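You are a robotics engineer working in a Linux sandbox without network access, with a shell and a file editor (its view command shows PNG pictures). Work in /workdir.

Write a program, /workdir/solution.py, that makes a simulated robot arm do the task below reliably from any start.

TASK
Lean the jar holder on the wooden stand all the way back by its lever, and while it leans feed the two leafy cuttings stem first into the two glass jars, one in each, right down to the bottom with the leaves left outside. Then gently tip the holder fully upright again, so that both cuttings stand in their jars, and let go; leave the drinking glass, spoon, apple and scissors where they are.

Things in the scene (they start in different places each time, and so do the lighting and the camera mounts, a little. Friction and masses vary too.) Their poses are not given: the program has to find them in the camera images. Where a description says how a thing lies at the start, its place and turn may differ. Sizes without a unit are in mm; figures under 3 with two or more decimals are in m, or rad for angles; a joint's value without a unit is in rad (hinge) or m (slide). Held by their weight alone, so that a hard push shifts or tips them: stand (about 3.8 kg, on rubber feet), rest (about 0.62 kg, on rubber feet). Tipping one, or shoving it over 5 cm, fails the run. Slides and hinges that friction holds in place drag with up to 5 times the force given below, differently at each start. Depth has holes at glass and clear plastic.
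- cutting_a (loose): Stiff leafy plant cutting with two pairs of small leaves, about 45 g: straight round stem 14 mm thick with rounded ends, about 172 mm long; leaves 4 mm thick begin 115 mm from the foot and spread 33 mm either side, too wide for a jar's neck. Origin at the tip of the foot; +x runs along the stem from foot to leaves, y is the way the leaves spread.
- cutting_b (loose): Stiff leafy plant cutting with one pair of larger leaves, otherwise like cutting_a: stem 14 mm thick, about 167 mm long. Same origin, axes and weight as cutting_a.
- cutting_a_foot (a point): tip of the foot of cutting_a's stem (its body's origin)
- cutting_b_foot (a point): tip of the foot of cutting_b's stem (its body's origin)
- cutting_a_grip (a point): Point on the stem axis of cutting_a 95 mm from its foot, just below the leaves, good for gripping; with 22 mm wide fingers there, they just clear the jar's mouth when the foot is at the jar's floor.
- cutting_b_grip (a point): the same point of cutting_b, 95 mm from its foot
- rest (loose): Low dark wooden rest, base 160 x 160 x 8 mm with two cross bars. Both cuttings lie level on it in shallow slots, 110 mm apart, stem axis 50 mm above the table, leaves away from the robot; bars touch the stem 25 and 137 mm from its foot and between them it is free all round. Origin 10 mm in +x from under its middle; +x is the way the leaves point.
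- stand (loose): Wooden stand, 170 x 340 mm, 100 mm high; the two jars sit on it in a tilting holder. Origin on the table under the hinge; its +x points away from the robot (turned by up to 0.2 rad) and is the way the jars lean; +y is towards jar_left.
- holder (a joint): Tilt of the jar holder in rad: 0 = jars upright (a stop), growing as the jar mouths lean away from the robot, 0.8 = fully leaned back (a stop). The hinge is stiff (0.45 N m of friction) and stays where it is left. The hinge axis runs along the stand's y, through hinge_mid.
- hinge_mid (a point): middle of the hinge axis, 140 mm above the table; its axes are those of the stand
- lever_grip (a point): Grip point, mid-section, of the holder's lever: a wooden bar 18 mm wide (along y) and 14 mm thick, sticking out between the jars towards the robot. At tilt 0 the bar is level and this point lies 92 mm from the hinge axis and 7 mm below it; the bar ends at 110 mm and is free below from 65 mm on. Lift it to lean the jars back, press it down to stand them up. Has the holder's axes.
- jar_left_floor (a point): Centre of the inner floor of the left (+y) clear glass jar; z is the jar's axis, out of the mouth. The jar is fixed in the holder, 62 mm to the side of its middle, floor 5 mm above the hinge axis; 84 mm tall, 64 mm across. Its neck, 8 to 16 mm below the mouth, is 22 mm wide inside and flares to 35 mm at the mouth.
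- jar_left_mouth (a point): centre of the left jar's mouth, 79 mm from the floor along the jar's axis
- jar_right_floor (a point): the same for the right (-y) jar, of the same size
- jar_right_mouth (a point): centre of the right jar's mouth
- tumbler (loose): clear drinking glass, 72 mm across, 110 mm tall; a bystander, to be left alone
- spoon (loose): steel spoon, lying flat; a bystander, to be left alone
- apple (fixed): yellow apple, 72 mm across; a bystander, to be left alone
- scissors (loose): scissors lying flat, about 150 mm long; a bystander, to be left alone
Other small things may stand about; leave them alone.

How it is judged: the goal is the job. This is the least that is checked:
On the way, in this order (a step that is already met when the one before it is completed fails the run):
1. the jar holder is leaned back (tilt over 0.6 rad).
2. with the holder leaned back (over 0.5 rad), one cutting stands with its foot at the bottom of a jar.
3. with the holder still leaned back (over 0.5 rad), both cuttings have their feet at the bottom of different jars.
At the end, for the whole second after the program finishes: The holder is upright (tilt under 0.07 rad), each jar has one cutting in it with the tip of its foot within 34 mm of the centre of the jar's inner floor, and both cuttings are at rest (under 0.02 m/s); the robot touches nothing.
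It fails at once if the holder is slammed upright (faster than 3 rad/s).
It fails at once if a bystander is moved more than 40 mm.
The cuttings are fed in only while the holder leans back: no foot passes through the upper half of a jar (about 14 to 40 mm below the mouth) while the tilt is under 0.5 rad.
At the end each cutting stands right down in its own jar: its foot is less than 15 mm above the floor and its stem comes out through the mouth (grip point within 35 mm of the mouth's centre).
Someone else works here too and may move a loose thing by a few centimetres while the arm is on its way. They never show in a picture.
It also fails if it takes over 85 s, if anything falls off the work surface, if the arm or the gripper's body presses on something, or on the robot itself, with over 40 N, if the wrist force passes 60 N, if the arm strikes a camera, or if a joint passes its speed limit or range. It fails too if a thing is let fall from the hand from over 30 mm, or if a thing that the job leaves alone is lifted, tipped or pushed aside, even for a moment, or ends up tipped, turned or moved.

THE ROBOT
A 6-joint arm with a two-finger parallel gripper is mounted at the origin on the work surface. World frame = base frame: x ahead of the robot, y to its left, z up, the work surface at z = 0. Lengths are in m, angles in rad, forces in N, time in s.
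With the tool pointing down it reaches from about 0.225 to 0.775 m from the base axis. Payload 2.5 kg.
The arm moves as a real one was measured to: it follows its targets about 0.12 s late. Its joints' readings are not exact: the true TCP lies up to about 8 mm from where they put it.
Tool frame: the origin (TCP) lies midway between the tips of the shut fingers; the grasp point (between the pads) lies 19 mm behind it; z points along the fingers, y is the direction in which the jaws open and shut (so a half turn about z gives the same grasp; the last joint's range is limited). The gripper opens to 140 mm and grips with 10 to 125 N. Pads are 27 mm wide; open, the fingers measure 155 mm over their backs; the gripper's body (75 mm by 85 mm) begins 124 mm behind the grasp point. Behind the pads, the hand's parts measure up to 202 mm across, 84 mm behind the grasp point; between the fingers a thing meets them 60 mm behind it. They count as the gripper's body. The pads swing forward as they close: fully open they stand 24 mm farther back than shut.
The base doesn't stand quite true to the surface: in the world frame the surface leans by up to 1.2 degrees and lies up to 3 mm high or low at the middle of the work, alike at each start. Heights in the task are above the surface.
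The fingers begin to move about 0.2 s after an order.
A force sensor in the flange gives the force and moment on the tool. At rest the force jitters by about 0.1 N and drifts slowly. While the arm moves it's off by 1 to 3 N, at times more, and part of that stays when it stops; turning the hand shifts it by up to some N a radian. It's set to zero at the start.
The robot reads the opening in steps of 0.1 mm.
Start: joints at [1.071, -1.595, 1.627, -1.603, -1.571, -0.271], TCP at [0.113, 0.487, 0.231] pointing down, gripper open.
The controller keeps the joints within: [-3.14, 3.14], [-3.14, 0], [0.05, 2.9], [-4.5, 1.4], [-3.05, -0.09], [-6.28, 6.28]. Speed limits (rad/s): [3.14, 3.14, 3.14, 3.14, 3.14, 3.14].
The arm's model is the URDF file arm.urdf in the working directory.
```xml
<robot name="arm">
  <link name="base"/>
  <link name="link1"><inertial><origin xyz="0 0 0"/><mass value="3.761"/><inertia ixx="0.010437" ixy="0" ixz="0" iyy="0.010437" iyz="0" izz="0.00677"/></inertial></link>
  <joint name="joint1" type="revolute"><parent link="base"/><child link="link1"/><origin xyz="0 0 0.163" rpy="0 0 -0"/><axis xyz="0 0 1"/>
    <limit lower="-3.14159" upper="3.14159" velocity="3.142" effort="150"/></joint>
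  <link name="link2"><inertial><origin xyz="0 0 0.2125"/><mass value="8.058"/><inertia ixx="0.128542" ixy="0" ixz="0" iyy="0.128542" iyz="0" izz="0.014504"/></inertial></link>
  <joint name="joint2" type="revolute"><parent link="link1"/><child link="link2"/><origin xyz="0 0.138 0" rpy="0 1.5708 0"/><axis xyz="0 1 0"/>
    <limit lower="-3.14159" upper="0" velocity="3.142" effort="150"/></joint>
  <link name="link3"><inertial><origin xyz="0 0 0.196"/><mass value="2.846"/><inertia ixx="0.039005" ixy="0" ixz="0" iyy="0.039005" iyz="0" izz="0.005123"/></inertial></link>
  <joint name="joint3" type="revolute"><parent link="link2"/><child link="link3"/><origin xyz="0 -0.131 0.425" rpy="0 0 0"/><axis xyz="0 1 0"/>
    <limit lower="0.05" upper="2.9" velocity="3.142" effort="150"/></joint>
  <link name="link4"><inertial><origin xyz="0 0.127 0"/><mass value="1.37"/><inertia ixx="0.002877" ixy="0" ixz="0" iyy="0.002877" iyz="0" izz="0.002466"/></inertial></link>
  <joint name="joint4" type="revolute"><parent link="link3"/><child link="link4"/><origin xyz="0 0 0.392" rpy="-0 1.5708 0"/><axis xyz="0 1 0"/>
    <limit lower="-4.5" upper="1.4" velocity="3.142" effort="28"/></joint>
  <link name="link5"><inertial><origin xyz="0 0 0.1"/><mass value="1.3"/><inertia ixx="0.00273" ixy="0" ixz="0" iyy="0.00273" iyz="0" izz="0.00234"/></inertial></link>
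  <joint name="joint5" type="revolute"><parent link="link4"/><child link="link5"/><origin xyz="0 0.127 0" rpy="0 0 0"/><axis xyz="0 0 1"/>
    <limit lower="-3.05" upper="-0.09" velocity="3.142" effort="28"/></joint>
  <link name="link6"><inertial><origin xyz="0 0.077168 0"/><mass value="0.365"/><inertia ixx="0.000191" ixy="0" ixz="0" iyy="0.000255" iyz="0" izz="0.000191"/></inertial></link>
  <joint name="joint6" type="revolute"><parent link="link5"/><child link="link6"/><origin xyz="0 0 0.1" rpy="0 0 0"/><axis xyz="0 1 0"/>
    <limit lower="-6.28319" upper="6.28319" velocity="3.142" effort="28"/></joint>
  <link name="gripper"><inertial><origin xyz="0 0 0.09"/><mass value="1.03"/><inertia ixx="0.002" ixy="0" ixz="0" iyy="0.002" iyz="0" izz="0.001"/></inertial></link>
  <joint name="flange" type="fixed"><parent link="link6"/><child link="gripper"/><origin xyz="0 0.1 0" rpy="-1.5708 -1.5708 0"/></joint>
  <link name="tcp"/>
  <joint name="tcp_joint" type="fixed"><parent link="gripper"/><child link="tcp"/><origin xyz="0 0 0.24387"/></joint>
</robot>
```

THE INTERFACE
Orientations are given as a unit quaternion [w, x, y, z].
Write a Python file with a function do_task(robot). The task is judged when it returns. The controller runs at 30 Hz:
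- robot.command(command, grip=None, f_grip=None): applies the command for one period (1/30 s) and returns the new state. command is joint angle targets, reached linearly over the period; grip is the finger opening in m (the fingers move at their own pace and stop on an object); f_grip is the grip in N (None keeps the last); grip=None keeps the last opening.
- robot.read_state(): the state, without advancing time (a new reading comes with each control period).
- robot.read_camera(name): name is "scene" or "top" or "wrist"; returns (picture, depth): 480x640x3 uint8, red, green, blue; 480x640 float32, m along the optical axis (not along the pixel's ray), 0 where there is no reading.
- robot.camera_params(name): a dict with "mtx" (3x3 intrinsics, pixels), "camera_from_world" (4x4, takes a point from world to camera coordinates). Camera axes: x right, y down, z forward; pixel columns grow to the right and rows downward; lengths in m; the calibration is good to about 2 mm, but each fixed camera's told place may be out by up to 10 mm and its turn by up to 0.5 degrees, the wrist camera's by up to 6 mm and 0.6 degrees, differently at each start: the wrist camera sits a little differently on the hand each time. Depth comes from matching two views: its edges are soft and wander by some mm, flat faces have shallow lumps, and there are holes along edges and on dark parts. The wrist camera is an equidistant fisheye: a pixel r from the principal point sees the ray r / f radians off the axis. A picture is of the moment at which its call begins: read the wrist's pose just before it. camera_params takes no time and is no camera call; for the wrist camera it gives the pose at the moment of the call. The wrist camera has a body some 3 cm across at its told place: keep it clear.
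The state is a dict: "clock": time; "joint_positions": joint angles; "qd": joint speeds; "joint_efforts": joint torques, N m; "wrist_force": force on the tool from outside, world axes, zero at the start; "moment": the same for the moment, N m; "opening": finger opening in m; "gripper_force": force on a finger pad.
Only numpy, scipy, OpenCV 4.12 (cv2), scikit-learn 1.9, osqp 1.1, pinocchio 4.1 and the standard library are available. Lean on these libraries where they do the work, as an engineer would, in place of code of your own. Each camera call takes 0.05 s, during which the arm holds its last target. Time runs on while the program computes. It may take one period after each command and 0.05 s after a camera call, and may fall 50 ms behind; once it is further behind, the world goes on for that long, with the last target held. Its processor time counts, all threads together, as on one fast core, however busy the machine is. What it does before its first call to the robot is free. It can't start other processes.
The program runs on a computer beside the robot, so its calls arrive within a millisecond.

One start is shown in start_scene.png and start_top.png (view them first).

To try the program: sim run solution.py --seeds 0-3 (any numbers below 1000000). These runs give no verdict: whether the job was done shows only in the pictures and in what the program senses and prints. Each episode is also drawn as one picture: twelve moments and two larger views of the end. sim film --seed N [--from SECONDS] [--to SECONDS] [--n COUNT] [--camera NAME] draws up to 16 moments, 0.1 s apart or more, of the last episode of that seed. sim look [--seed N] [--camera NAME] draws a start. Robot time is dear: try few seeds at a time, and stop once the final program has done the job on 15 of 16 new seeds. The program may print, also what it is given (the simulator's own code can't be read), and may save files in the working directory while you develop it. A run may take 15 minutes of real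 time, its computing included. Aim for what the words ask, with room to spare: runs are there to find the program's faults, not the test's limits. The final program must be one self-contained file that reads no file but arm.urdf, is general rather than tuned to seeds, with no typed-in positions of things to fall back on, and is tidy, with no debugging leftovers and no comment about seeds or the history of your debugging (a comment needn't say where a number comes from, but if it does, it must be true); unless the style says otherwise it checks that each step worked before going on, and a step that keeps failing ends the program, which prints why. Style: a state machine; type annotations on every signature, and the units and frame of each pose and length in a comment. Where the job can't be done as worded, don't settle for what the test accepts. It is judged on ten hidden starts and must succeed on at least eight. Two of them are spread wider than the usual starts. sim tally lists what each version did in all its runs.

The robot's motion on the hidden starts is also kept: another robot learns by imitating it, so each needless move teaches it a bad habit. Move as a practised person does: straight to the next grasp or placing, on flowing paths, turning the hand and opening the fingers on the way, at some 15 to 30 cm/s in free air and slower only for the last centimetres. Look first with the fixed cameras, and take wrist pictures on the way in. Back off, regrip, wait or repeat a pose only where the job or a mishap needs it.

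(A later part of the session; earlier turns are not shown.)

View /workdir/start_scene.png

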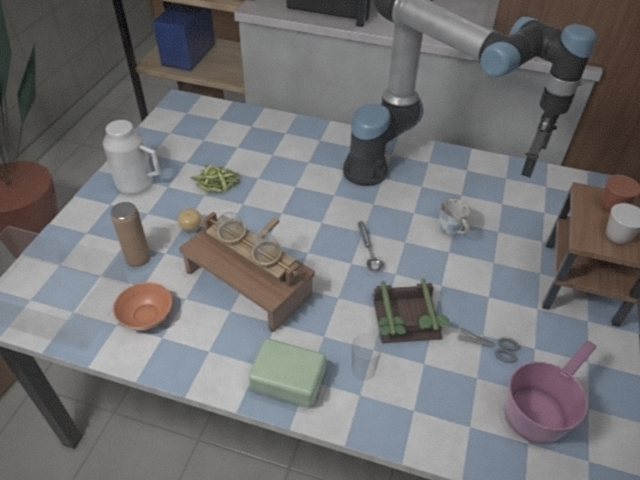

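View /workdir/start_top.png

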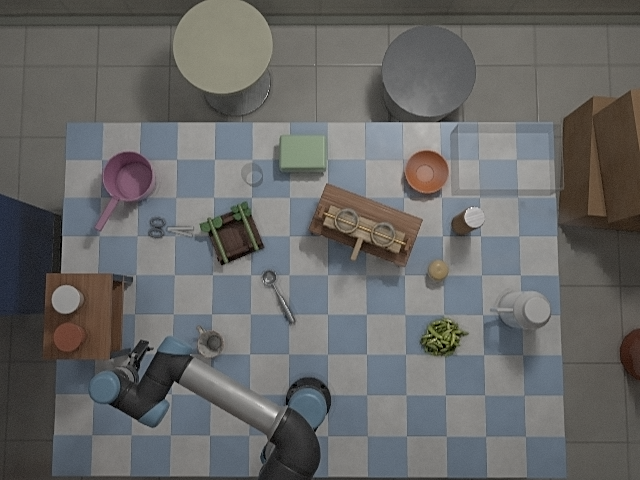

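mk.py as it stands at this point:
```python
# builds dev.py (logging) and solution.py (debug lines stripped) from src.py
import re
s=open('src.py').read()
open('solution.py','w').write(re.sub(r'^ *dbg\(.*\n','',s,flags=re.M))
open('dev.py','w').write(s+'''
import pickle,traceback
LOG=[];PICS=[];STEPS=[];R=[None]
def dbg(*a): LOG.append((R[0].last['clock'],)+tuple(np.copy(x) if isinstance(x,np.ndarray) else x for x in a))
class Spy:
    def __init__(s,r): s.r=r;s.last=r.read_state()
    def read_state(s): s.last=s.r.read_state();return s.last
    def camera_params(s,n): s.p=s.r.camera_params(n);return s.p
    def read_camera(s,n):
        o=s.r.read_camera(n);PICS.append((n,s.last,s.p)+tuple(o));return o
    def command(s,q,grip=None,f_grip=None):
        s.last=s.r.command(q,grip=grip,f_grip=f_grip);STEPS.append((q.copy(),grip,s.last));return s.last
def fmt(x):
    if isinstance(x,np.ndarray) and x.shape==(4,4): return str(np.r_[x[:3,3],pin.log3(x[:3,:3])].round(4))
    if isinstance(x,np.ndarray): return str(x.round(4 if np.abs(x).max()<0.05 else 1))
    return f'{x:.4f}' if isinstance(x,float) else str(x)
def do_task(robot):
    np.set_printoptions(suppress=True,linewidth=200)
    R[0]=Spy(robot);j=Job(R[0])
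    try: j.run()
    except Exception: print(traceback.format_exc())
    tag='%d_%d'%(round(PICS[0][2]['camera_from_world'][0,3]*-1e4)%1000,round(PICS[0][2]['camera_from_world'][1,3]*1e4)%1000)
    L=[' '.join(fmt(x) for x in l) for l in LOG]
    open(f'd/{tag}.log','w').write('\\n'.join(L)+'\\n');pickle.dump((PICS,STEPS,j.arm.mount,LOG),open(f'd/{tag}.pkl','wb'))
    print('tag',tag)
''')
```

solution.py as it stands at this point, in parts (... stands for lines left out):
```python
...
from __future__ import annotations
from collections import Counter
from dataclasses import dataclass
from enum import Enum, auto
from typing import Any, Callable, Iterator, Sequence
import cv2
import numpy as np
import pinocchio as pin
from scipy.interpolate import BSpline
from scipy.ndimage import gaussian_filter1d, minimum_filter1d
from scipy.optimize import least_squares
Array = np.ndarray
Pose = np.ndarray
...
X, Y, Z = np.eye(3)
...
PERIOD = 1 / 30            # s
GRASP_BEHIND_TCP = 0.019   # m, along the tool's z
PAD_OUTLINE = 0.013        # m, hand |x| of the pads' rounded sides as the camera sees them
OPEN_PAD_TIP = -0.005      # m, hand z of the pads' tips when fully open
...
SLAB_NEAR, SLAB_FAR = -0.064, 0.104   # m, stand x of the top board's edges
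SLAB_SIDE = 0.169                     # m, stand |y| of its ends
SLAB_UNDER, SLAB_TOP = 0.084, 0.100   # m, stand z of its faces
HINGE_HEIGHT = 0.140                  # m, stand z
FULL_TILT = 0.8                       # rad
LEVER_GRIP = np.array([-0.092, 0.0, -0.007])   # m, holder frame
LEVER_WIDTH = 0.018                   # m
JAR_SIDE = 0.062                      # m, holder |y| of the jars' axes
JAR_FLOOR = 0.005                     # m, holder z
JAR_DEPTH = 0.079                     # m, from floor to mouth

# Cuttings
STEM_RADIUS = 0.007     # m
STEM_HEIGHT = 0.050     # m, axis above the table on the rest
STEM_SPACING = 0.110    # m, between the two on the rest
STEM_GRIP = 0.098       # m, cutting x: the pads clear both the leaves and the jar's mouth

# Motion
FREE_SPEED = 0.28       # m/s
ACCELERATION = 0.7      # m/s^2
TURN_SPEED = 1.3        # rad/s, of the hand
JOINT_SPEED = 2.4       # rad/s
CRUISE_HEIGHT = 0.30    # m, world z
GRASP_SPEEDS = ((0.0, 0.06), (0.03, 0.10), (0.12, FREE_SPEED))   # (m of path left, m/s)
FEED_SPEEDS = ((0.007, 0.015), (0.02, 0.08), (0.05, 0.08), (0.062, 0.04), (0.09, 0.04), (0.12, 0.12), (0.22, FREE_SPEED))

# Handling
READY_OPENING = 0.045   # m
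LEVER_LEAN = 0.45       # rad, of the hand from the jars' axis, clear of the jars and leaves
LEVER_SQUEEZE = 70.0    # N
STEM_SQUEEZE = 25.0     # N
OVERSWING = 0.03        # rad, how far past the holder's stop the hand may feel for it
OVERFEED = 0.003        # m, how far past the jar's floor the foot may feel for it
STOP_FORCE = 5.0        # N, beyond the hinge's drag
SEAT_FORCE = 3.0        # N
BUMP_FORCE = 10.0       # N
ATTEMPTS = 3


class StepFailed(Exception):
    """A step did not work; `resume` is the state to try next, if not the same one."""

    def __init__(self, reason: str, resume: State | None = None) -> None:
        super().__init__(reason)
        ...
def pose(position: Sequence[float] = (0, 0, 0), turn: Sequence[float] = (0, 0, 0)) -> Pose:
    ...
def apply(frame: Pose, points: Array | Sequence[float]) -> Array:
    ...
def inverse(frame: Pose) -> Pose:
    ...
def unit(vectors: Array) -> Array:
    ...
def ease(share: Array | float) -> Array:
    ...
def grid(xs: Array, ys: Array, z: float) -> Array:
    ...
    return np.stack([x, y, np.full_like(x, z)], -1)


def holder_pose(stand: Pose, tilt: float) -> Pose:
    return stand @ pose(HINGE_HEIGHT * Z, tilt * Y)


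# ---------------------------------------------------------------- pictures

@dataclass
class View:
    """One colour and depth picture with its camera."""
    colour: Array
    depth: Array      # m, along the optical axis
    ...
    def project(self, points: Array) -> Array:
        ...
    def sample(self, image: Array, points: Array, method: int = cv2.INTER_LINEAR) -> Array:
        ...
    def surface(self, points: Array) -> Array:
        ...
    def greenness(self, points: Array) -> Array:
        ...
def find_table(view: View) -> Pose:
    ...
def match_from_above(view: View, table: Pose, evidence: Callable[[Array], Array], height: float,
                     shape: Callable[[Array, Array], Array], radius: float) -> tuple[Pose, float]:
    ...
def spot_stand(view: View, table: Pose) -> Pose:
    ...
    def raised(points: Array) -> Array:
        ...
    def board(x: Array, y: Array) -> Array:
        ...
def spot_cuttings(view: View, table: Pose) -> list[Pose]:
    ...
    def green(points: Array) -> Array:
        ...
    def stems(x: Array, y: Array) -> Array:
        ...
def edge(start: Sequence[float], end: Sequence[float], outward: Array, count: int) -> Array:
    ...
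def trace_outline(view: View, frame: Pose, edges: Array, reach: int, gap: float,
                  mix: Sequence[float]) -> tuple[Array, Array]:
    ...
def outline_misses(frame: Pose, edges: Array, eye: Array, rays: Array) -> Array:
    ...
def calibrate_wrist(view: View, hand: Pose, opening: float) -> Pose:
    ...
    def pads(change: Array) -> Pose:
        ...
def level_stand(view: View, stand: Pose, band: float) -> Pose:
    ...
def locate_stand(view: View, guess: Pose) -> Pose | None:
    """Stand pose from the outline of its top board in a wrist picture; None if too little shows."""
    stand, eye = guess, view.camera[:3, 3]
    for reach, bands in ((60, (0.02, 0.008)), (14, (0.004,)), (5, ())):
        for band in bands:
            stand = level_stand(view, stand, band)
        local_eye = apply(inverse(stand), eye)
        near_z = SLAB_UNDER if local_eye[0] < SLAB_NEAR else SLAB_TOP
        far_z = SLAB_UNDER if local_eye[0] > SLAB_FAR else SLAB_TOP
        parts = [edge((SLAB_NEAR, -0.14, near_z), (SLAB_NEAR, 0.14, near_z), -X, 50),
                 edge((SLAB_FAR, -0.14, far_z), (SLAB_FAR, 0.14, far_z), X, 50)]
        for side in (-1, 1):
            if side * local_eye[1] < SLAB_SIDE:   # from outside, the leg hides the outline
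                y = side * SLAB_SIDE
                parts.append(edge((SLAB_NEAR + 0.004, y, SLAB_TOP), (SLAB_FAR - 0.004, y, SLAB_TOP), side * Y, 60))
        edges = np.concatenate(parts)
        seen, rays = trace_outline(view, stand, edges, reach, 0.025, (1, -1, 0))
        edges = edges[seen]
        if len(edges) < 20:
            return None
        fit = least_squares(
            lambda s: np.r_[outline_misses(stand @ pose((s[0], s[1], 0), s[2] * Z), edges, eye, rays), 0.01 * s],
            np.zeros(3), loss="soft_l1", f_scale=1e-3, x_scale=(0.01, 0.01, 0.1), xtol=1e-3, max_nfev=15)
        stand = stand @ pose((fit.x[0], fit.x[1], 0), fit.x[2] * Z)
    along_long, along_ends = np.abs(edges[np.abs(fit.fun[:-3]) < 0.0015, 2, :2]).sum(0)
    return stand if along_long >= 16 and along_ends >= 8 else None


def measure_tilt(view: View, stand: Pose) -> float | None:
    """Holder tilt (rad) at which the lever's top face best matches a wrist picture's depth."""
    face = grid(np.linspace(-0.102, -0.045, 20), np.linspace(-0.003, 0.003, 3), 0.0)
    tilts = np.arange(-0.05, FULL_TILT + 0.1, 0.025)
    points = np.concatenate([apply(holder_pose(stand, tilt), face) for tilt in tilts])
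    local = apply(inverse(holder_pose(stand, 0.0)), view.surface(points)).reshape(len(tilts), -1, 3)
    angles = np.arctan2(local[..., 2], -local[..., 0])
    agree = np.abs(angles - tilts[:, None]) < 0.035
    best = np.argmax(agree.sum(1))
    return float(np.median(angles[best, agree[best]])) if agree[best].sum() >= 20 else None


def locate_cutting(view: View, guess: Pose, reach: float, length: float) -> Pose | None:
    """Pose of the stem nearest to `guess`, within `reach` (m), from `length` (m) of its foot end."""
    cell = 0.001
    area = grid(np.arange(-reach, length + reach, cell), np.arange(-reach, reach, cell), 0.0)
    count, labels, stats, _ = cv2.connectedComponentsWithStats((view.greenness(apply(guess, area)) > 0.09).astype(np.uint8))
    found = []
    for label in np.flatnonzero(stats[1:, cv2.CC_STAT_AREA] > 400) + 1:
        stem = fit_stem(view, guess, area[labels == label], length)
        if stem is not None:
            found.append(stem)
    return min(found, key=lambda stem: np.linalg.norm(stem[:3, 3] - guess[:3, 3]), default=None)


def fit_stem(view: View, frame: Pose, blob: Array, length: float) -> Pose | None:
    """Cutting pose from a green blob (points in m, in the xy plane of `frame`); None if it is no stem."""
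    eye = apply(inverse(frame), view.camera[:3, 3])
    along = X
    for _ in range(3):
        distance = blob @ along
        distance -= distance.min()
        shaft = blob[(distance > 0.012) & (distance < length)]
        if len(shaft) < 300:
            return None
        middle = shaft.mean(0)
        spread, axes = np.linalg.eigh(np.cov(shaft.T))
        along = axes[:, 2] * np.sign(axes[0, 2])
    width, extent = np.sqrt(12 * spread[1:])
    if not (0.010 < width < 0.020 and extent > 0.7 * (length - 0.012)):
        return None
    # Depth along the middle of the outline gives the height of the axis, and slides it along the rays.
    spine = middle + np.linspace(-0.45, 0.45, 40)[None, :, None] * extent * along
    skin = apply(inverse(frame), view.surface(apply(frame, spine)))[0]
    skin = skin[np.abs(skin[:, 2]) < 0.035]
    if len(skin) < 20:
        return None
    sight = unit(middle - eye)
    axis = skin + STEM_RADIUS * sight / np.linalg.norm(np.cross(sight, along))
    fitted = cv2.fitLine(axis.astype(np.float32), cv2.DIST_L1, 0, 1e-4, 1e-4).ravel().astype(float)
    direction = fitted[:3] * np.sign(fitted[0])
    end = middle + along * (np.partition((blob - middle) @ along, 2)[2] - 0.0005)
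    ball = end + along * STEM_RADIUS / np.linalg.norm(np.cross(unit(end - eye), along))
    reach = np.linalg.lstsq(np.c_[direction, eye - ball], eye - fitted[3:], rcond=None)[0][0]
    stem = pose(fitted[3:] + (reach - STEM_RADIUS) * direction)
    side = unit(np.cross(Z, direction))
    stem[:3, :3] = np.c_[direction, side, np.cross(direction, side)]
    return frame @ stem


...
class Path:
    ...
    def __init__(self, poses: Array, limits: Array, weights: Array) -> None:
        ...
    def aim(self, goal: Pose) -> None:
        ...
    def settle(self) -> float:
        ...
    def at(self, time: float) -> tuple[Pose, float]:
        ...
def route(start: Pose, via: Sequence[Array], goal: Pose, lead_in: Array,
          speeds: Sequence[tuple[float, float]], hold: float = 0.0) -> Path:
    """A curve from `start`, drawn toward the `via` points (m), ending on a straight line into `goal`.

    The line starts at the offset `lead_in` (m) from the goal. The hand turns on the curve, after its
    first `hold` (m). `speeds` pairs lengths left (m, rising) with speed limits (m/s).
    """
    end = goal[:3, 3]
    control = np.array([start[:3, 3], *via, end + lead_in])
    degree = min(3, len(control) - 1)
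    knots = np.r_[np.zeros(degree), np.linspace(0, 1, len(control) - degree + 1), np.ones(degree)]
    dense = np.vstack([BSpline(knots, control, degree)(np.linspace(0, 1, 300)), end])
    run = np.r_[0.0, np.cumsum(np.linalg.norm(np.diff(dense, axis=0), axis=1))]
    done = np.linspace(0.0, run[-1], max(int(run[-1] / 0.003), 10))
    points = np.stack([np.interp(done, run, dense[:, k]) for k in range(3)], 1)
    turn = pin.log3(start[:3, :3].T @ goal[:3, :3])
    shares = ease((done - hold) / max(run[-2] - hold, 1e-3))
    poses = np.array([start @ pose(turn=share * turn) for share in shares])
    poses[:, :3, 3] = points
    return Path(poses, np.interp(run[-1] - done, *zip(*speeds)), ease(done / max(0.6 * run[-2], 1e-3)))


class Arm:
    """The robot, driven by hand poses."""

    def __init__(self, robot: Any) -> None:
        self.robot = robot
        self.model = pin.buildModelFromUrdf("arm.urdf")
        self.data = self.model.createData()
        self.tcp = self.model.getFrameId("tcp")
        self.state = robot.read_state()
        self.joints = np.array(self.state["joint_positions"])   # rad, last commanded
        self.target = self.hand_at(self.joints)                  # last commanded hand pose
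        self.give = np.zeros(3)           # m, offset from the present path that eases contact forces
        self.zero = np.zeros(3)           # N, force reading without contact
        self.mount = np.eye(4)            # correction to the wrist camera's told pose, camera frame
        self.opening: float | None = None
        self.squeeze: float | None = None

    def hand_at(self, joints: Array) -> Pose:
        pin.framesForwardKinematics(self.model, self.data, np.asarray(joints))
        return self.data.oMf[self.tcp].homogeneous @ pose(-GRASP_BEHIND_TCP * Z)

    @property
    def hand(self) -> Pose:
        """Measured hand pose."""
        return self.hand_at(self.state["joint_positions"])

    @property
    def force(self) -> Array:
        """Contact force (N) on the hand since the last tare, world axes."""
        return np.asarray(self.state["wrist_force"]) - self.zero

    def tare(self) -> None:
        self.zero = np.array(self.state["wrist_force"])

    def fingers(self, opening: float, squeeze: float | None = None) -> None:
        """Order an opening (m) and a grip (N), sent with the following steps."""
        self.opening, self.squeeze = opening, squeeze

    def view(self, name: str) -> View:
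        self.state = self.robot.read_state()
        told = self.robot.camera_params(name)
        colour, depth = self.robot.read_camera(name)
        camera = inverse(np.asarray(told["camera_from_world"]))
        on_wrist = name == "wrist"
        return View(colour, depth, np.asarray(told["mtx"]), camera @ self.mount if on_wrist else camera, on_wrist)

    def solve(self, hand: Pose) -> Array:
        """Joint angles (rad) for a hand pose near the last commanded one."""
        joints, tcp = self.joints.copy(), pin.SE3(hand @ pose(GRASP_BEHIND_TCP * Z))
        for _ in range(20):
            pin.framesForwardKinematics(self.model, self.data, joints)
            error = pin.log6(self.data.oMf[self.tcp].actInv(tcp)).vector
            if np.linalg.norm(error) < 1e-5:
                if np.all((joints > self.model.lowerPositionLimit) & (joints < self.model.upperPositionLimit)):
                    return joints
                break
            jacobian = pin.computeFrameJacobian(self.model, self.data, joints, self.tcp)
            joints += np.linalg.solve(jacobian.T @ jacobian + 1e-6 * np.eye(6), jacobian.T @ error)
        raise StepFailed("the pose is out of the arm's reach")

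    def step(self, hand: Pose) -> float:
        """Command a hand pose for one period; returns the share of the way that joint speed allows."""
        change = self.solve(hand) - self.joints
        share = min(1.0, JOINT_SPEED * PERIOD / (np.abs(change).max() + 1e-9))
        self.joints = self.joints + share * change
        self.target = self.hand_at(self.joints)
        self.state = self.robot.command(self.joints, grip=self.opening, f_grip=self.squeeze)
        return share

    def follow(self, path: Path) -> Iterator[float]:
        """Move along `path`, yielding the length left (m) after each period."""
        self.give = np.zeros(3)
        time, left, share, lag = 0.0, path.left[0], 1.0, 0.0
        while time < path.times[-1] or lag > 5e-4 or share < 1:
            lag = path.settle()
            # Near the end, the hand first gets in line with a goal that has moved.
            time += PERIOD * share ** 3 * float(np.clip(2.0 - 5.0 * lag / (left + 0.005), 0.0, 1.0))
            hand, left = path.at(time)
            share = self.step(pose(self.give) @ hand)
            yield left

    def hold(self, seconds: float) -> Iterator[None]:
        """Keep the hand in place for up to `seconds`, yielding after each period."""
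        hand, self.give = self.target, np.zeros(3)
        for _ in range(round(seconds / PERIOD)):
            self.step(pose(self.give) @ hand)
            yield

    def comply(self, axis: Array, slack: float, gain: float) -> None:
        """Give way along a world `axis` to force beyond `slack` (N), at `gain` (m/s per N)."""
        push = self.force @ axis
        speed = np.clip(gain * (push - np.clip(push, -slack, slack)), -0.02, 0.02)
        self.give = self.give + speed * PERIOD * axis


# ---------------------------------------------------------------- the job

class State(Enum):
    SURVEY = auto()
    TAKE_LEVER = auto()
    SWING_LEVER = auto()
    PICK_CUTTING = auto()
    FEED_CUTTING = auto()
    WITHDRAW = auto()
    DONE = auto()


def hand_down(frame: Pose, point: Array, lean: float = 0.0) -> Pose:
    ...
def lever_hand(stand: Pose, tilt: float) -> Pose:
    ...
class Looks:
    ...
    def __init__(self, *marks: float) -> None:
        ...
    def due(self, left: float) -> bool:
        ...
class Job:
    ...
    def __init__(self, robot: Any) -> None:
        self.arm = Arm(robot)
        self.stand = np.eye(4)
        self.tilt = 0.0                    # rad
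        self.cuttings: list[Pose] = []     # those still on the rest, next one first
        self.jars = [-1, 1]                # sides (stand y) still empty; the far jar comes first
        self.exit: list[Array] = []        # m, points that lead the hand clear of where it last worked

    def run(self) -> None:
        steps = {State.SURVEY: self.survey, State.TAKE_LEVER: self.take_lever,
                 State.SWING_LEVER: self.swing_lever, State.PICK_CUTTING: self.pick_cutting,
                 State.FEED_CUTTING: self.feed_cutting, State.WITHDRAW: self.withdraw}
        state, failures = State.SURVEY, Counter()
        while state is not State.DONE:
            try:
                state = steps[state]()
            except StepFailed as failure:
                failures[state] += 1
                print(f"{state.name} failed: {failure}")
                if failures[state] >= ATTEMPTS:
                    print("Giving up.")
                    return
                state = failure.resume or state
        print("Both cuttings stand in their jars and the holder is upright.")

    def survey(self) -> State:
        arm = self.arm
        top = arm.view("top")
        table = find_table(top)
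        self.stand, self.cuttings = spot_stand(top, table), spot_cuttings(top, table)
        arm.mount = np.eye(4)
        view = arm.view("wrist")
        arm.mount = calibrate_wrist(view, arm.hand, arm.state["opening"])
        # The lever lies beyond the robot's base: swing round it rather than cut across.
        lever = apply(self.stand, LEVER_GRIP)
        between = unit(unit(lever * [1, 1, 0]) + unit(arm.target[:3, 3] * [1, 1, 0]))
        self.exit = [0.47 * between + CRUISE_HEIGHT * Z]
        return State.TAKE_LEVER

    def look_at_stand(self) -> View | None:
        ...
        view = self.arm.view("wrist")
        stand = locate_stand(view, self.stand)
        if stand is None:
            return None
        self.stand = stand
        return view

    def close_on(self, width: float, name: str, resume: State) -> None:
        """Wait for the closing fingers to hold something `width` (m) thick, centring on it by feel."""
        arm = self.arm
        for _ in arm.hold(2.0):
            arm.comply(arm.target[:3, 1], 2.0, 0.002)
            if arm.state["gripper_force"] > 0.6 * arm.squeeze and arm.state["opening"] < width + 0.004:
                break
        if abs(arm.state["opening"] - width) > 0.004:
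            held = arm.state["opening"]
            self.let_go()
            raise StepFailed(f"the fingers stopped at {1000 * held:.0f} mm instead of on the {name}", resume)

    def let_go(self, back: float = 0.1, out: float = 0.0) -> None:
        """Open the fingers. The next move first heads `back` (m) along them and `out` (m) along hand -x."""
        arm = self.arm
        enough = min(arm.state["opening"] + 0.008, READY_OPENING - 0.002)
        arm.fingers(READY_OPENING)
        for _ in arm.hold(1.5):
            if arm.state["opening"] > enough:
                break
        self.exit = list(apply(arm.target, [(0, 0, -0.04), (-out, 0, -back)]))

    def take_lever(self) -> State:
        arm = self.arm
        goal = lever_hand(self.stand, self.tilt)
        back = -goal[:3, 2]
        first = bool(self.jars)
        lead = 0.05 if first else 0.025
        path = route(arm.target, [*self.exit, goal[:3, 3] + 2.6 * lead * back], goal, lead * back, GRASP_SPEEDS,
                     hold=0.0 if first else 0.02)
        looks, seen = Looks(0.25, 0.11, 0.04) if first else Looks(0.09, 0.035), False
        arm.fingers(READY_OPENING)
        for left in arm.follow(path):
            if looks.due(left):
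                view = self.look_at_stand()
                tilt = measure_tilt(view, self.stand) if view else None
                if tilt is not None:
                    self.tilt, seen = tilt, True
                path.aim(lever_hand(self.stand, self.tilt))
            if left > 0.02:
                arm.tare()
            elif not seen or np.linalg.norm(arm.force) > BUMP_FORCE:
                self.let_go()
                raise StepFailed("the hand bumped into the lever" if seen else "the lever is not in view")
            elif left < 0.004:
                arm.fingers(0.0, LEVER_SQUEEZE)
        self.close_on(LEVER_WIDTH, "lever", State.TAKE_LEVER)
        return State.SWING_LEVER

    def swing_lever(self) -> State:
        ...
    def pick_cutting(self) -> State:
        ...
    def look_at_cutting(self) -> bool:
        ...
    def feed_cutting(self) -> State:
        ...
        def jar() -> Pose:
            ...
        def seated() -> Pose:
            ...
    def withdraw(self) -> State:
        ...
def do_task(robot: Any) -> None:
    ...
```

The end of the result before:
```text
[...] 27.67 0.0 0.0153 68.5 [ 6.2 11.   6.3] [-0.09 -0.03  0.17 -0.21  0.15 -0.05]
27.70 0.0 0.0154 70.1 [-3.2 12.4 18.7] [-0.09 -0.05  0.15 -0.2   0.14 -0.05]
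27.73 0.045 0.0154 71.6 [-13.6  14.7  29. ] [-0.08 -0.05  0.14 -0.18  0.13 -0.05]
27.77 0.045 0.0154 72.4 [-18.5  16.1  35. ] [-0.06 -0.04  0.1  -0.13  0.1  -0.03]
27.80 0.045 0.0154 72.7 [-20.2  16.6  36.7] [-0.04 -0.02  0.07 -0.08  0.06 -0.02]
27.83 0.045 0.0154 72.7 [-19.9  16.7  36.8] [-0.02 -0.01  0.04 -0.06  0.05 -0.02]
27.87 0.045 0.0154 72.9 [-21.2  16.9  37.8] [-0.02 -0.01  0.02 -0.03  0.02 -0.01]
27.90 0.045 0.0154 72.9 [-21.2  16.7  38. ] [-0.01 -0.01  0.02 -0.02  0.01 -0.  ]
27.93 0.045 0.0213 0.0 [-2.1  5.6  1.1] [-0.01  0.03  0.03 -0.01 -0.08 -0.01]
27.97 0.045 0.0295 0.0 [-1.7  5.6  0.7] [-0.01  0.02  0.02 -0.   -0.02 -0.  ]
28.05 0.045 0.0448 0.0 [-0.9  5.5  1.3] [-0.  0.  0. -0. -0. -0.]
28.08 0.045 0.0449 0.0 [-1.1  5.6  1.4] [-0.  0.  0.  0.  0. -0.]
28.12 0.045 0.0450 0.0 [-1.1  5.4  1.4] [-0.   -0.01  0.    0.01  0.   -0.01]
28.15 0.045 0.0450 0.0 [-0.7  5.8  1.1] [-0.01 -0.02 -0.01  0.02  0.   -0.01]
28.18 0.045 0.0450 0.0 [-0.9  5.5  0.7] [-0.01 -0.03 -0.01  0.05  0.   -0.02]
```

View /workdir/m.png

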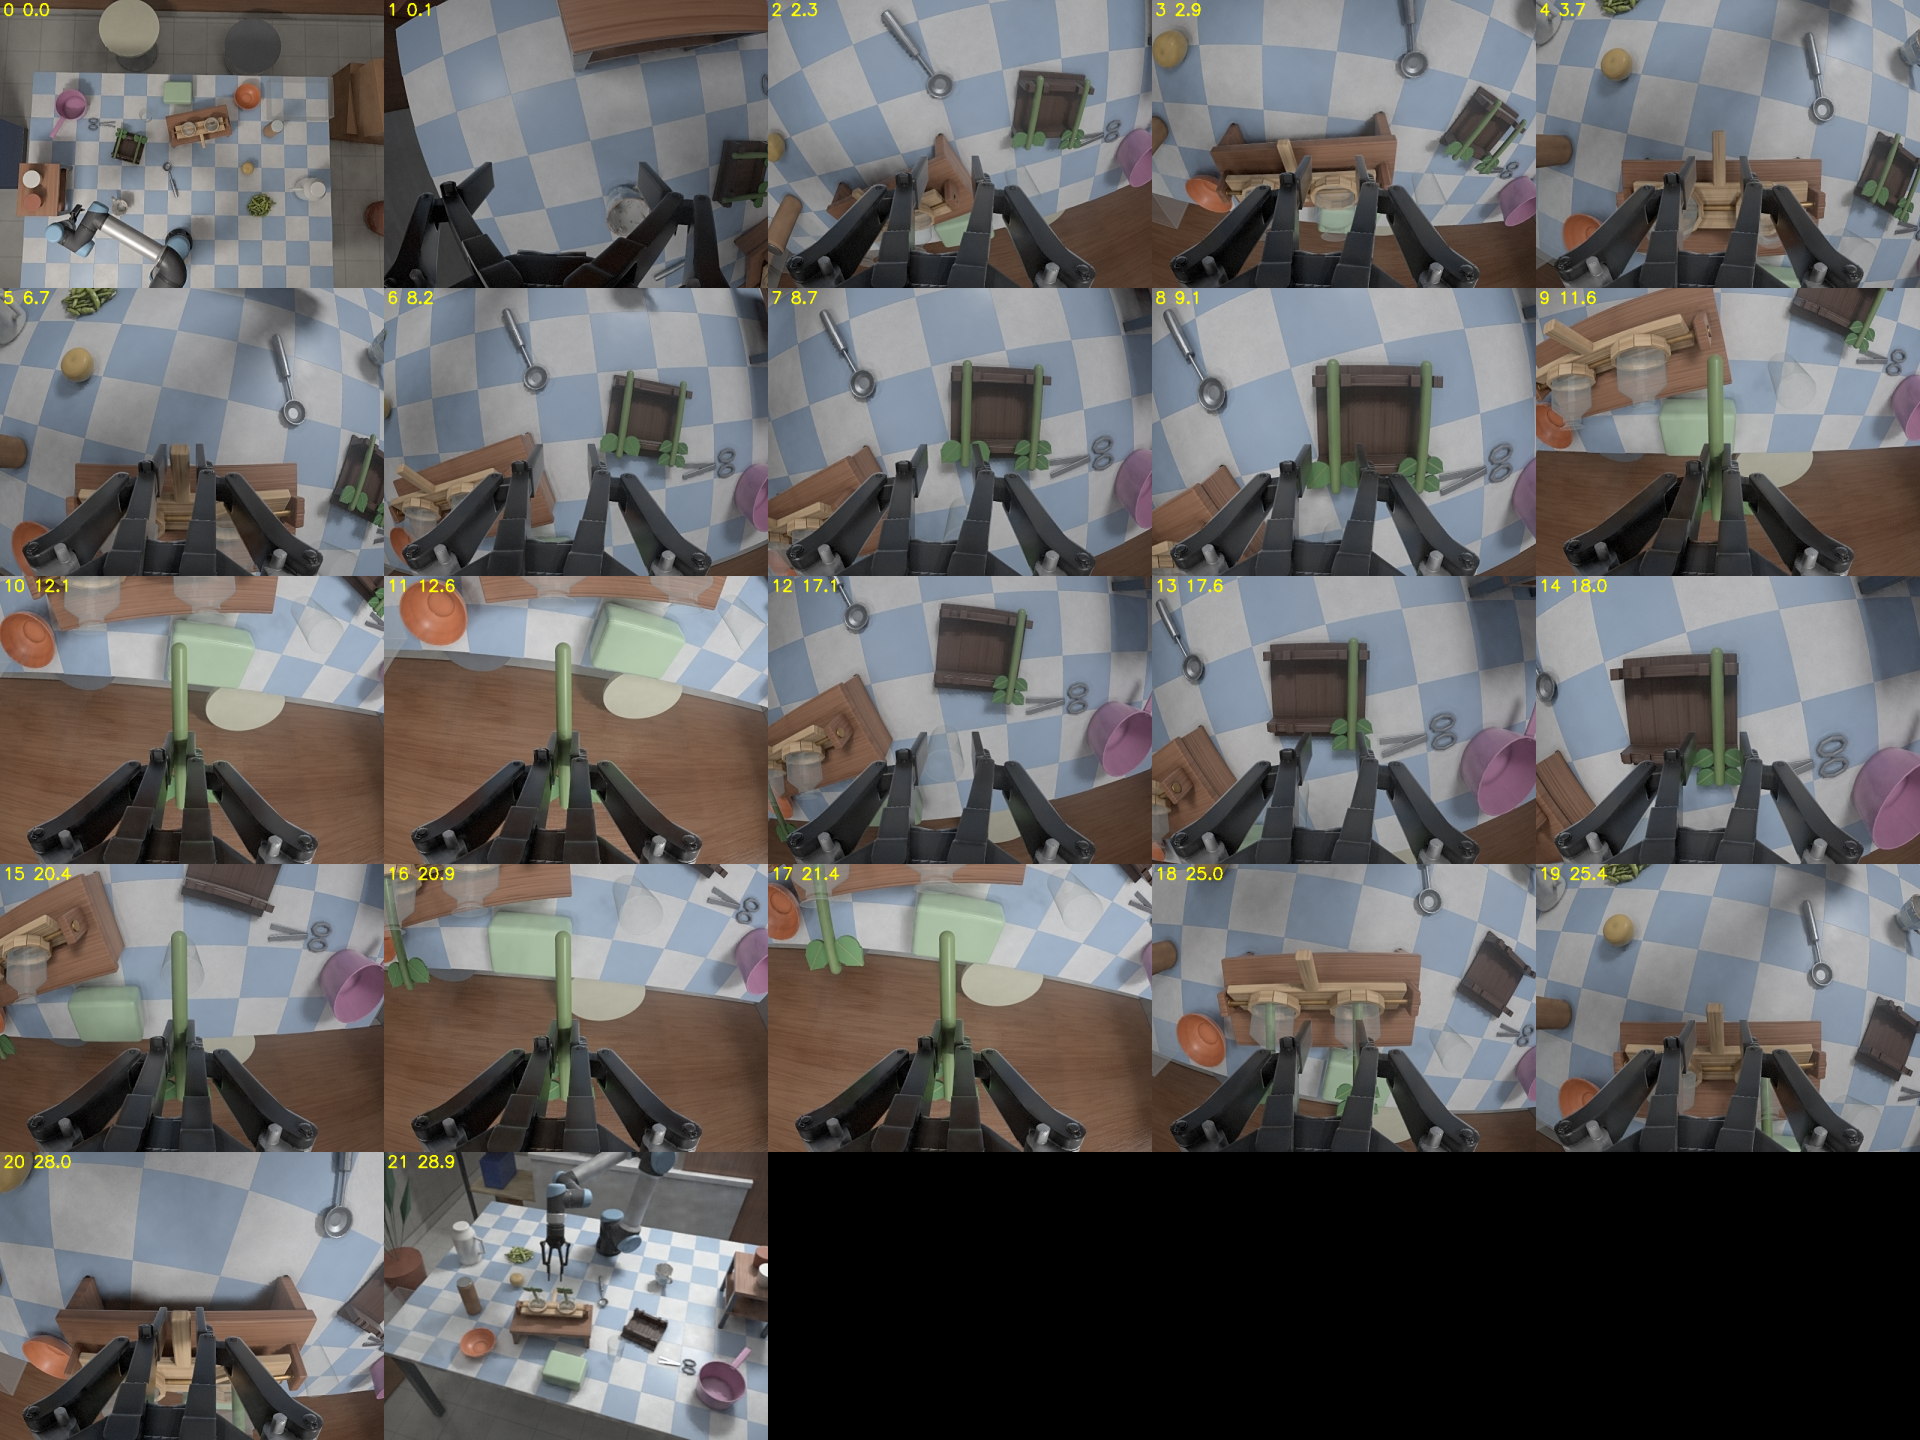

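```bash
cd /workdir; python3 - <<'E'
s=open('src.py').read()
def rep(a,b,n=1):
    global s
    assert s.count(a)>=1,a
    s=s.replace(a,b)
def between(a,b,new):
    global s
    i=s.index(a);j=s.index(b,i);s=s[:i]+new+s[j:]
rep("((60, (0.02, 0.008)), (14, (0.004,)), (5, ()))","((85, (0.02, 0.008)), (20, (0.004,)), (5, ()))")
between("def measure_tilt","def fit_stem",'''def measure_tilt(view: View, stand: Pose) -> float | None:
    """Holder tilt (rad) at which the lever's top face best matches a wrist picture; None if none does."""
    face = grid(np.linspace(-0.102, -0.045, 20), np.linspace(-0.003, 0.003, 3), 0.0).reshape(-1, 3)
    points = np.array([apply(holder_pose(stand, tilt), face) for tilt in np.arange(-0.05, FULL_TILT + 0.1, 0.025)])
    surface = view.surface(points)
    colour = view.sample(view.colour, points).astype(float)
    agree = (np.linalg.norm(surface - points, axis=-1) < 0.004) & (colour[..., 0] > 1.15 * colour[..., 2])
    best = np.argmax(agree.sum(1))
    if agree[best].sum() < 20:
        return None
    local = apply(inverse(holder_pose(stand, 0.0)), surface[best, agree[best]])
    return float(np.median(np.arctan2(local[:, 2], -local[:, 0])))


def locate_cuttings(view: View, guess: Pose, reach: tuple[float, float], length: float) -> list[Pose]:
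    """Cuttings within `reach` (m, along and across) of `guess`, right to left, fitted over `length` (m) of stem."""
    cell = 0.001
    area = grid(np.arange(-reach[0], length + reach[0], cell), np.arange(-reach[1], reach[1], cell), 0.0)
    green = view.greenness(apply(guess, area)) > GREEN
    _, labels, stats, _ = cv2.connectedComponentsWithStats(green.astype(np.uint8))
    blobs = np.flatnonzero(stats[1:, cv2.CC_STAT_AREA] > 400) + 1
    stems = [fit_stem(view, guess, area[labels == label], length) for label in blobs]
    return sorted((stem for stem in stems if stem is not None), key=lambda stem: stem[:3, 3] @ guess[:3, 1])


def stem_shows(view: View, jar: Pose) -> bool:
    """Whether a fixed camera sees green just outside the mouth of the jar whose floor is at `jar`."""
    span = np.linspace(-0.03, 0.03, 21)
    points = np.concatenate([grid(span, span, JAR_DEPTH + rise) for rise in (0.02, 0.035, 0.05)])
    return bool(np.mean(view.greenness(apply(jar, points)) > GREEN) > 0.05)


''')
rep("STEM_GRIP = 0.098 ","GREEN = 0.09            # least greenness of a stem or leaf\nSTEM_GRIP = 0.098 ")
rep('''# ---------------------------------------------------------------- pictures''','''def jar_pose(stand: Pose, tilt: float, side: int) -> Pose:
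    """Centre of the inner floor of the left (1) or right (-1) jar, with the holder's axes."""
    return holder_pose(stand, tilt) @ pose((0, side * JAR_SIDE, JAR_FLOOR))


# ---------------------------------------------------------------- pictures''')
rep('''    def follow(self, path: Path) -> Iterator[float]:
        """Move along `path`, yielding the length left (m) after each period."""''','''    def follow(self, path: Path, tight: float = 0.0) -> Iterator[float]:
        """Move along `path`, yielding the length left (m) after each period.

        If the goal moves, the hand gets in line with it before the last `tight` (m).
        """''')
rep('''            # Near the end, the hand first gets in line with a goal that has moved.
            time += PERIOD * share ** 3 * float(np.clip(2.0 - 5.0 * lag / (left + 0.005), 0.0, 1.0))''','''            time += PERIOD * share ** 3 * float(np.clip(2.0 - 3.0 * lag / max(left - tight, 0.004), 0.0, 1.0))''')
rep('''    def comply(''','''    def halt(self) -> None:
        """Stop where the hand is now, rather than at the target that it trails."""
        self.step(self.hand)

    def comply(''')
rep("TURN_SPEED = 1.3 ","TURN_SPEED = 1.1 ");rep("JOINT_SPEED = 2.4","JOINT_SPEED = 2.3")
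rep("LEVER_SQUEEZE = 70.0","LEVER_SQUEEZE = 55.0");rep("OVERSWING = 0.03 ","OVERSWING = 0.025");rep("OVERFEED = 0.003","OVERFEED = 0.005")
rep("STOP_FORCE = 5.0","STOP_FORCE = 3.0")
rep("FEED_SPEEDS = ((0.007, 0.015), (0.02, 0.08), (0.05, 0.08), (0.062, 0.04), (0.09, 0.04), (0.12, 0.12), (0.22, FREE_SPEED))",
"FEED_SPEEDS = ((0.009, 0.018), (0.022, 0.09), (0.055, 0.09), (0.068, 0.05), (0.092, 0.05),\n               (0.12, 0.12), (0.22, FREE_SPEED))")
between("    def take_lever(self)","def do_task",'''    def abandon_grasp(self, reason: str) -> StepFailed:
        self.arm.halt()
        self.let_go()
        return StepFailed(reason)

    def take_lever(self) -> State:
        arm = self.arm
        goal = lever_hand(self.stand, self.tilt)
        lead_in = -(0.05 if self.jars else 0.025) * goal[:3, 2]
        path = route(arm.target, [*self.exit, goal[:3, 3] + 2.6 * lead_in], goal, lead_in, GRASP_SPEEDS, hold=0.02)
        looks = Looks(0.15, 0.09, 0.04) if self.jars else Looks(0.09, 0.04)
        seen = False
        arm.fingers(READY_OPENING)
        for left in arm.follow(path, tight=0.028):
            if looks.due(left):
                view = self.look_at_stand()
                tilt = None if view is None else measure_tilt(view, self.stand)
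                dbg('tilt', left, tilt)
                if tilt is not None:
                    self.tilt, seen = tilt, True
                path.aim(lever_hand(self.stand, self.tilt))
            if left > 0.025:
                arm.tare()
            elif not seen:
                raise self.abandon_grasp("the wrist camera does not show the lever")
            elif np.linalg.norm(arm.force) > BUMP_FORCE:
                raise self.abandon_grasp("the hand bumped into the lever")
            elif left < 0.003:
                arm.fingers(0.0, LEVER_SQUEEZE)
        self.close_on(LEVER_WIDTH, "lever")
        return State.SWING_LEVER

    def swing_lever(self) -> State:
        """Turn the holder to its far stop while jars are empty, and upright once they are filled."""
        arm = self.arm
        stop, sense = (FULL_TILT, 1) if self.jars else (0.0, -1)
        tilts = np.linspace(self.tilt, stop + sense * OVERSWING, 80)
        grip = inverse(holder_pose(self.stand, self.tilt)) @ arm.target   # the hand in the holder frame
        poses = np.array([holder_pose(self.stand, tilt) @ grip for tilt in tilts])
        limits = np.interp(sense * (stop - tilts), (0.015, 0.05, 0.2), (0.006, 0.025, 0.08))
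        drag = [0.0]   # N, the hinge's resistance at the grip
        for _ in arm.follow(Path(poses, limits, np.zeros(len(poses)))):
            holder = arm.hand @ inverse(grip)
            tilt = pin.log3(self.stand[:3, :3].T @ holder[:3, :3])[1]
            arm.comply(holder[:3, 1], 3.0, 0.0007)
            arm.comply(holder[:3, 0], 10.0, 0.0005)
            resistance = -sense * arm.force @ holder[:3, 2]
            dbg('  sw', tilt, arm.force @ holder[:3, :3], arm.state['moment'] @ holder[:3, :3], arm.give * 1000)
            at_stop = sense * (stop - tilt) < 0.03 and resistance > np.median(drag[-6:]) + STOP_FORCE
            if at_stop or np.linalg.norm(arm.force) > JAM_FORCE:
                arm.halt()
                break
            drag.append(resistance)
        self.let_go()
        view = self.look_at_stand()
        measured = None if view is None else measure_tilt(view, self.stand)
        dbg('tilt after', measured)
        self.tilt = tilt if measured is None else measured
        if abs(self.tilt - stop) > 0.035:
            raise StepFailed(f"the holder stopped at a tilt of {self.tilt:.2f} rad", State.TAKE_LEVER)
        self.tilt = stop
        return State.PICK_CUTTING if self.jars else State.WITHDRAW

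    def pick_cutting(self) -> State:
        arm = self.arm
        goal = hand_down(self.cuttings[0], STEM_GRIP * X)
        path = route(arm.target, [*self.exit, goal[:3, 3] + 0.2 * Z], goal, 0.05 * Z, GRASP_SPEEDS, hold=0.02)
        looks, seen = Looks(0.21, 0.11, 0.045), False
        for left in arm.follow(path, tight=0.028):
            if looks.due(left):
                seen = self.look_at_cuttings()
                path.aim(hand_down(self.cuttings[0], STEM_GRIP * X))
            if left > 0.032:
                arm.tare()
            elif not seen:
                raise self.abandon_grasp("the wrist camera does not show the cutting")
            elif np.linalg.norm(arm.force) > BUMP_FORCE:
                raise self.abandon_grasp("the hand bumped into the cutting")
            elif left < 0.003:
                arm.fingers(0.0, STEM_SQUEEZE)
        self.close_on(2 * STEM_RADIUS, "stem")
        self.held = inverse(arm.target) @ self.cuttings.pop(0)
        self.exit = [arm.target[:3, 3] + rise * Z for rise in (0.06, 0.2)]
        return State.FEED_CUTTING

    def look_at_cuttings(self) -> bool:
        """Update the cuttings on the rest from a wrist picture; returns whether it showed the next one."""
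        old = self.cuttings[0]
        found = locate_cuttings(self.arm.view("wrist"), old, (0.09, 0.17), 0.085)
        dbg('cutting', *found)
        for stem in found:   # they lie level, so only the turn about the vertical is taken over
            stem[:3, :3] = old[:3, :3] @ pin.exp3(pin.log3(old[:3, :3].T @ stem[:3, :3])[2] * Z)
        if len(found) == len(self.cuttings):
            self.cuttings = found
            return True
        near = [stem for stem in found if np.linalg.norm(stem[:3, 3] - old[:3, 3]) < STEM_SPACING / 2]
        if near:
            self.cuttings = [near[0] @ inverse(old) @ cutting for cutting in self.cuttings]
        return bool(near)

    def look_at_held(self) -> None:
        """Update how the cutting sits in the hand from a wrist picture."""
        view = self.arm.view("wrist")
        for stem in locate_cuttings(view, self.arm.hand @ self.held, (0.02, 0.02), 0.07):
            self.held = inverse(self.arm.hand) @ stem
            dbg('held', self.held)

    def feed_cutting(self) -> State:
        arm, side = self.arm, self.jars[0]

        def seated() -> Pose:
            return jar_pose(self.stand, self.tilt, side) @ pose(-OVERFEED * Z, -np.pi / 2 * Y) @ inverse(self.held)

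        goal, axis = seated(), jar_pose(self.stand, self.tilt, side)[:3, 2]
        mouth = JAR_DEPTH + OVERFEED   # m of path left when the foot enters the jar
        lead_in = (mouth + 0.02) * axis
        path = route(arm.target, [*self.exit, goal[:3, 3] + lead_in + 0.07 * axis], goal, lead_in, FEED_SPEEDS, hold=0.025)
        lifted, looks = Looks(path.left[0] - 0.05), Looks(mouth + 0.11, mouth + 0.05, mouth + 0.018)
        seen, height, drag = False, np.inf, [0.0]   # height (m) of the foot above the floor; drag (N) along the jar
        for left in arm.follow(path, tight=mouth + 0.003):
            if arm.state["opening"] < STEM_RADIUS:
                raise StepFailed("the cutting has slipped out of the fingers", State.FAILED)
            if lifted.due(left):
                self.look_at_held()
            if looks.due(left):
                seen = self.look_at_stand() is not None or seen
            path.aim(seated())
            if left > mouth + 0.005:
                arm.tare()
                continue
            jar = jar_pose(self.stand, self.tilt, side)
            height = (inverse(jar) @ arm.hand @ self.held)[2, 3]
            arm.comply(jar[:3, 0], 2.0, 0.003)
            arm.comply(jar[:3, 1], 2.0, 0.003)
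            resistance = arm.force @ jar[:3, 2]
            dbg('  in', (inverse(jar) @ arm.hand @ self.held)[:3, 3] * 1000, arm.force @ jar[:3, :3], arm.give * 1000)
            if not seen or resistance > (np.median(drag[-10:]) + SEAT_FORCE if height < 0.007 else BUMP_FORCE):
                arm.halt()
                break
            drag.append(resistance)
        if not seen or height > 0.007:
            self.exit = [arm.target[:3, 3] + (JAR_DEPTH + rise - height) * axis for rise in (0.02, 0.06)]
            raise StepFailed(f"the foot stuck {1000 * height:.0f} mm above the jar's floor" if seen
                             else "the wrist camera does not show the stand")
        self.let_go(*((0.11, 0.05) if self.cuttings else (0.085, 0.005)))
        self.check_jars([self.jars.pop(0)])
        return State.PICK_CUTTING if self.jars else State.TAKE_LEVER

    def check_jars(self, sides: Sequence[int]) -> None:
        view = self.arm.view("scene")
        if not all(stem_shows(view, jar_pose(self.stand, self.tilt, side)) for side in sides):
            raise StepFailed("no stem comes out of a jar that was fed", State.FAILED)

    def withdraw(self) -> State:
        arm = self.arm
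        goal = arm.target @ pose(-0.08 * Z)
        for _ in arm.follow(route(arm.target, [], goal, 0.01 * goal[:3, 2] * -1 * -1, [(0.0, FREE_SPEED)])):
            pass
        self.check_jars([-1, 1])
        return State.DONE


'''.replace("0.01 * goal[:3, 2] * -1 * -1","0.01 * goal[:3, 2]"))
rep("name: str, resume: State)","name: str)")
rep('''            held = arm.state["opening"]
            self.let_go()
            raise StepFailed(f"the fingers stopped at {1000 * held:.0f} mm instead of on the {name}", resume)''','''            raise self.abandon_grasp(f"the fingers stopped at {1000 * arm.state['opening']:.0f} mm, not on the {name}")''')
rep('''if abs(arm.state["opening"] - width) > 0.004:''','''if abs(arm.state["opening"] - width) > 0.005:''')
rep('''enough = min(arm.state["opening"] + 0.008''','''enough = min(arm.state["opening"] + 0.008''')
rep("    DONE = auto()\n","    DONE = auto()\n    FAILED = auto()\n")
between("        while state is not State.DONE:","    def survey",'''        while state in steps:
            try:
                state = steps[state]()
            except StepFailed as failure:
                print(f"{state.name} failed: {failure}.")
                failures[state] += 1
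                state = (failure.resume or state) if failures[state] < ATTEMPTS else State.FAILED
        print("Both cuttings stand in the upright jars." if state is State.DONE else "Stopped with the job unfinished.")

''')
rep("        self.jars = [-1, 1] ","        self.held = np.eye(4)              # the cutting being carried, hand frame\n        self.jars = [-1, 1] ")
rep("BUMP_FORCE = 10.0       # N\n","BUMP_FORCE = 10.0       # N\nJAM_FORCE = 40.0        # N\n")
open('src.py','w').write(s)
E
python3 mk.py; cat > t4.py <<'E'
from solution import *
import pickle,sys,time
np.set_printoptions(precision=4,suppress=True,linewidth=160)
def V(p,im,dep,fish=True,c=np.eye(4)): return View(im,dep,p['mtx'],inverse(p['camera_from_world'])@c,fish)
def sh(T): return np.r_[T[:3,3],pin.log3(T[:3,:3])] if T is not None else None
rng=np.random.default_rng(0)
for tag in sys.argv[1:]:
  P,S,m,L=pickle.load(open(f'd/{tag}.pkl','rb'))
  st={round(l[0],2):l[2] for l in L if l[1]=='stand'};ref=[v for v in st.values() if v is not None][-1]
  for i,(n,s,p,im,dep) in enumerate(P):
    if n!='wrist' or round(s['clock'],2) not in st: continue
    v=V(p,im,dep,c=m);t=time.time();A=locate_stand(v,ref);t=time.time()-t;ok=bad=0
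    for k in range(12):
        a=k*np.pi/6;B=locate_stand(v,ref@pose((0.05*np.cos(a),0.05*np.sin(a),0),rng.uniform(-.12,.12)*Z))
        if B is not None:
            if np.linalg.norm(B[:3,3]-ref[:3,3])<0.006: ok+=1
            else: bad+=1
    print(i,'%.1f'%s['clock'],sh(A),A is not None and measure_tilt(v,A),'ok',ok,'bad',bad,'%.3f'%t)
E
python3 t4.py 208_491
```

```text
2 2.3 None False ok 0 bad 0 0.020
3 2.9 [ 0.6155 -0.0995 -0.0092  0.0222 -0.0002  0.2172] 0.08756793943200228 ok 12 bad 0 0.022
4 3.7 [ 0.6152 -0.1003 -0.0091  0.0195  0.0008  0.2173] 0.08531318387901846 ok 12 bad 0 0.021
5 6.7 [ 0.615  -0.1007 -0.0088  0.0192  0.001   0.218 ] 0.808924633644795 ok 12 bad 0 0.021
9 11.6 None False ok 0 bad 0 0.017
10 12.1 [ 0.6171 -0.0997 -0.0089  0.02    0.0026  0.2181] None ok 12 bad 0 0.019
11 12.6 [ 0.6174 -0.0992 -0.0083  0.0204  0.0015  0.2189] None ok 12 bad 0 0.020
15 20.4 None False ok 0 bad 0 0.018
16 20.9 None False ok 0 bad 0 0.015
17 21.4 [ 0.6167 -0.0994 -0.0086  0.0193  0.003   0.2168] None ok 12 bad 0 0.019
18 25.0 [ 0.6167 -0.0998 -0.0096  0.0202  0.0018  0.2161] 0.8039887524363809 ok 12 bad 0 0.021
19 25.4 [ 0.6152 -0.1007 -0.009   0.0192  0.0012  0.2185] 0.8136503464063997 ok 12 bad 0 0.019
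20 28.0 [ 0.6151 -0.0992 -0.0083  0.0225 -0.0007  0.2153] 0.002591144837132081 ok 11 bad 0 0.021
```

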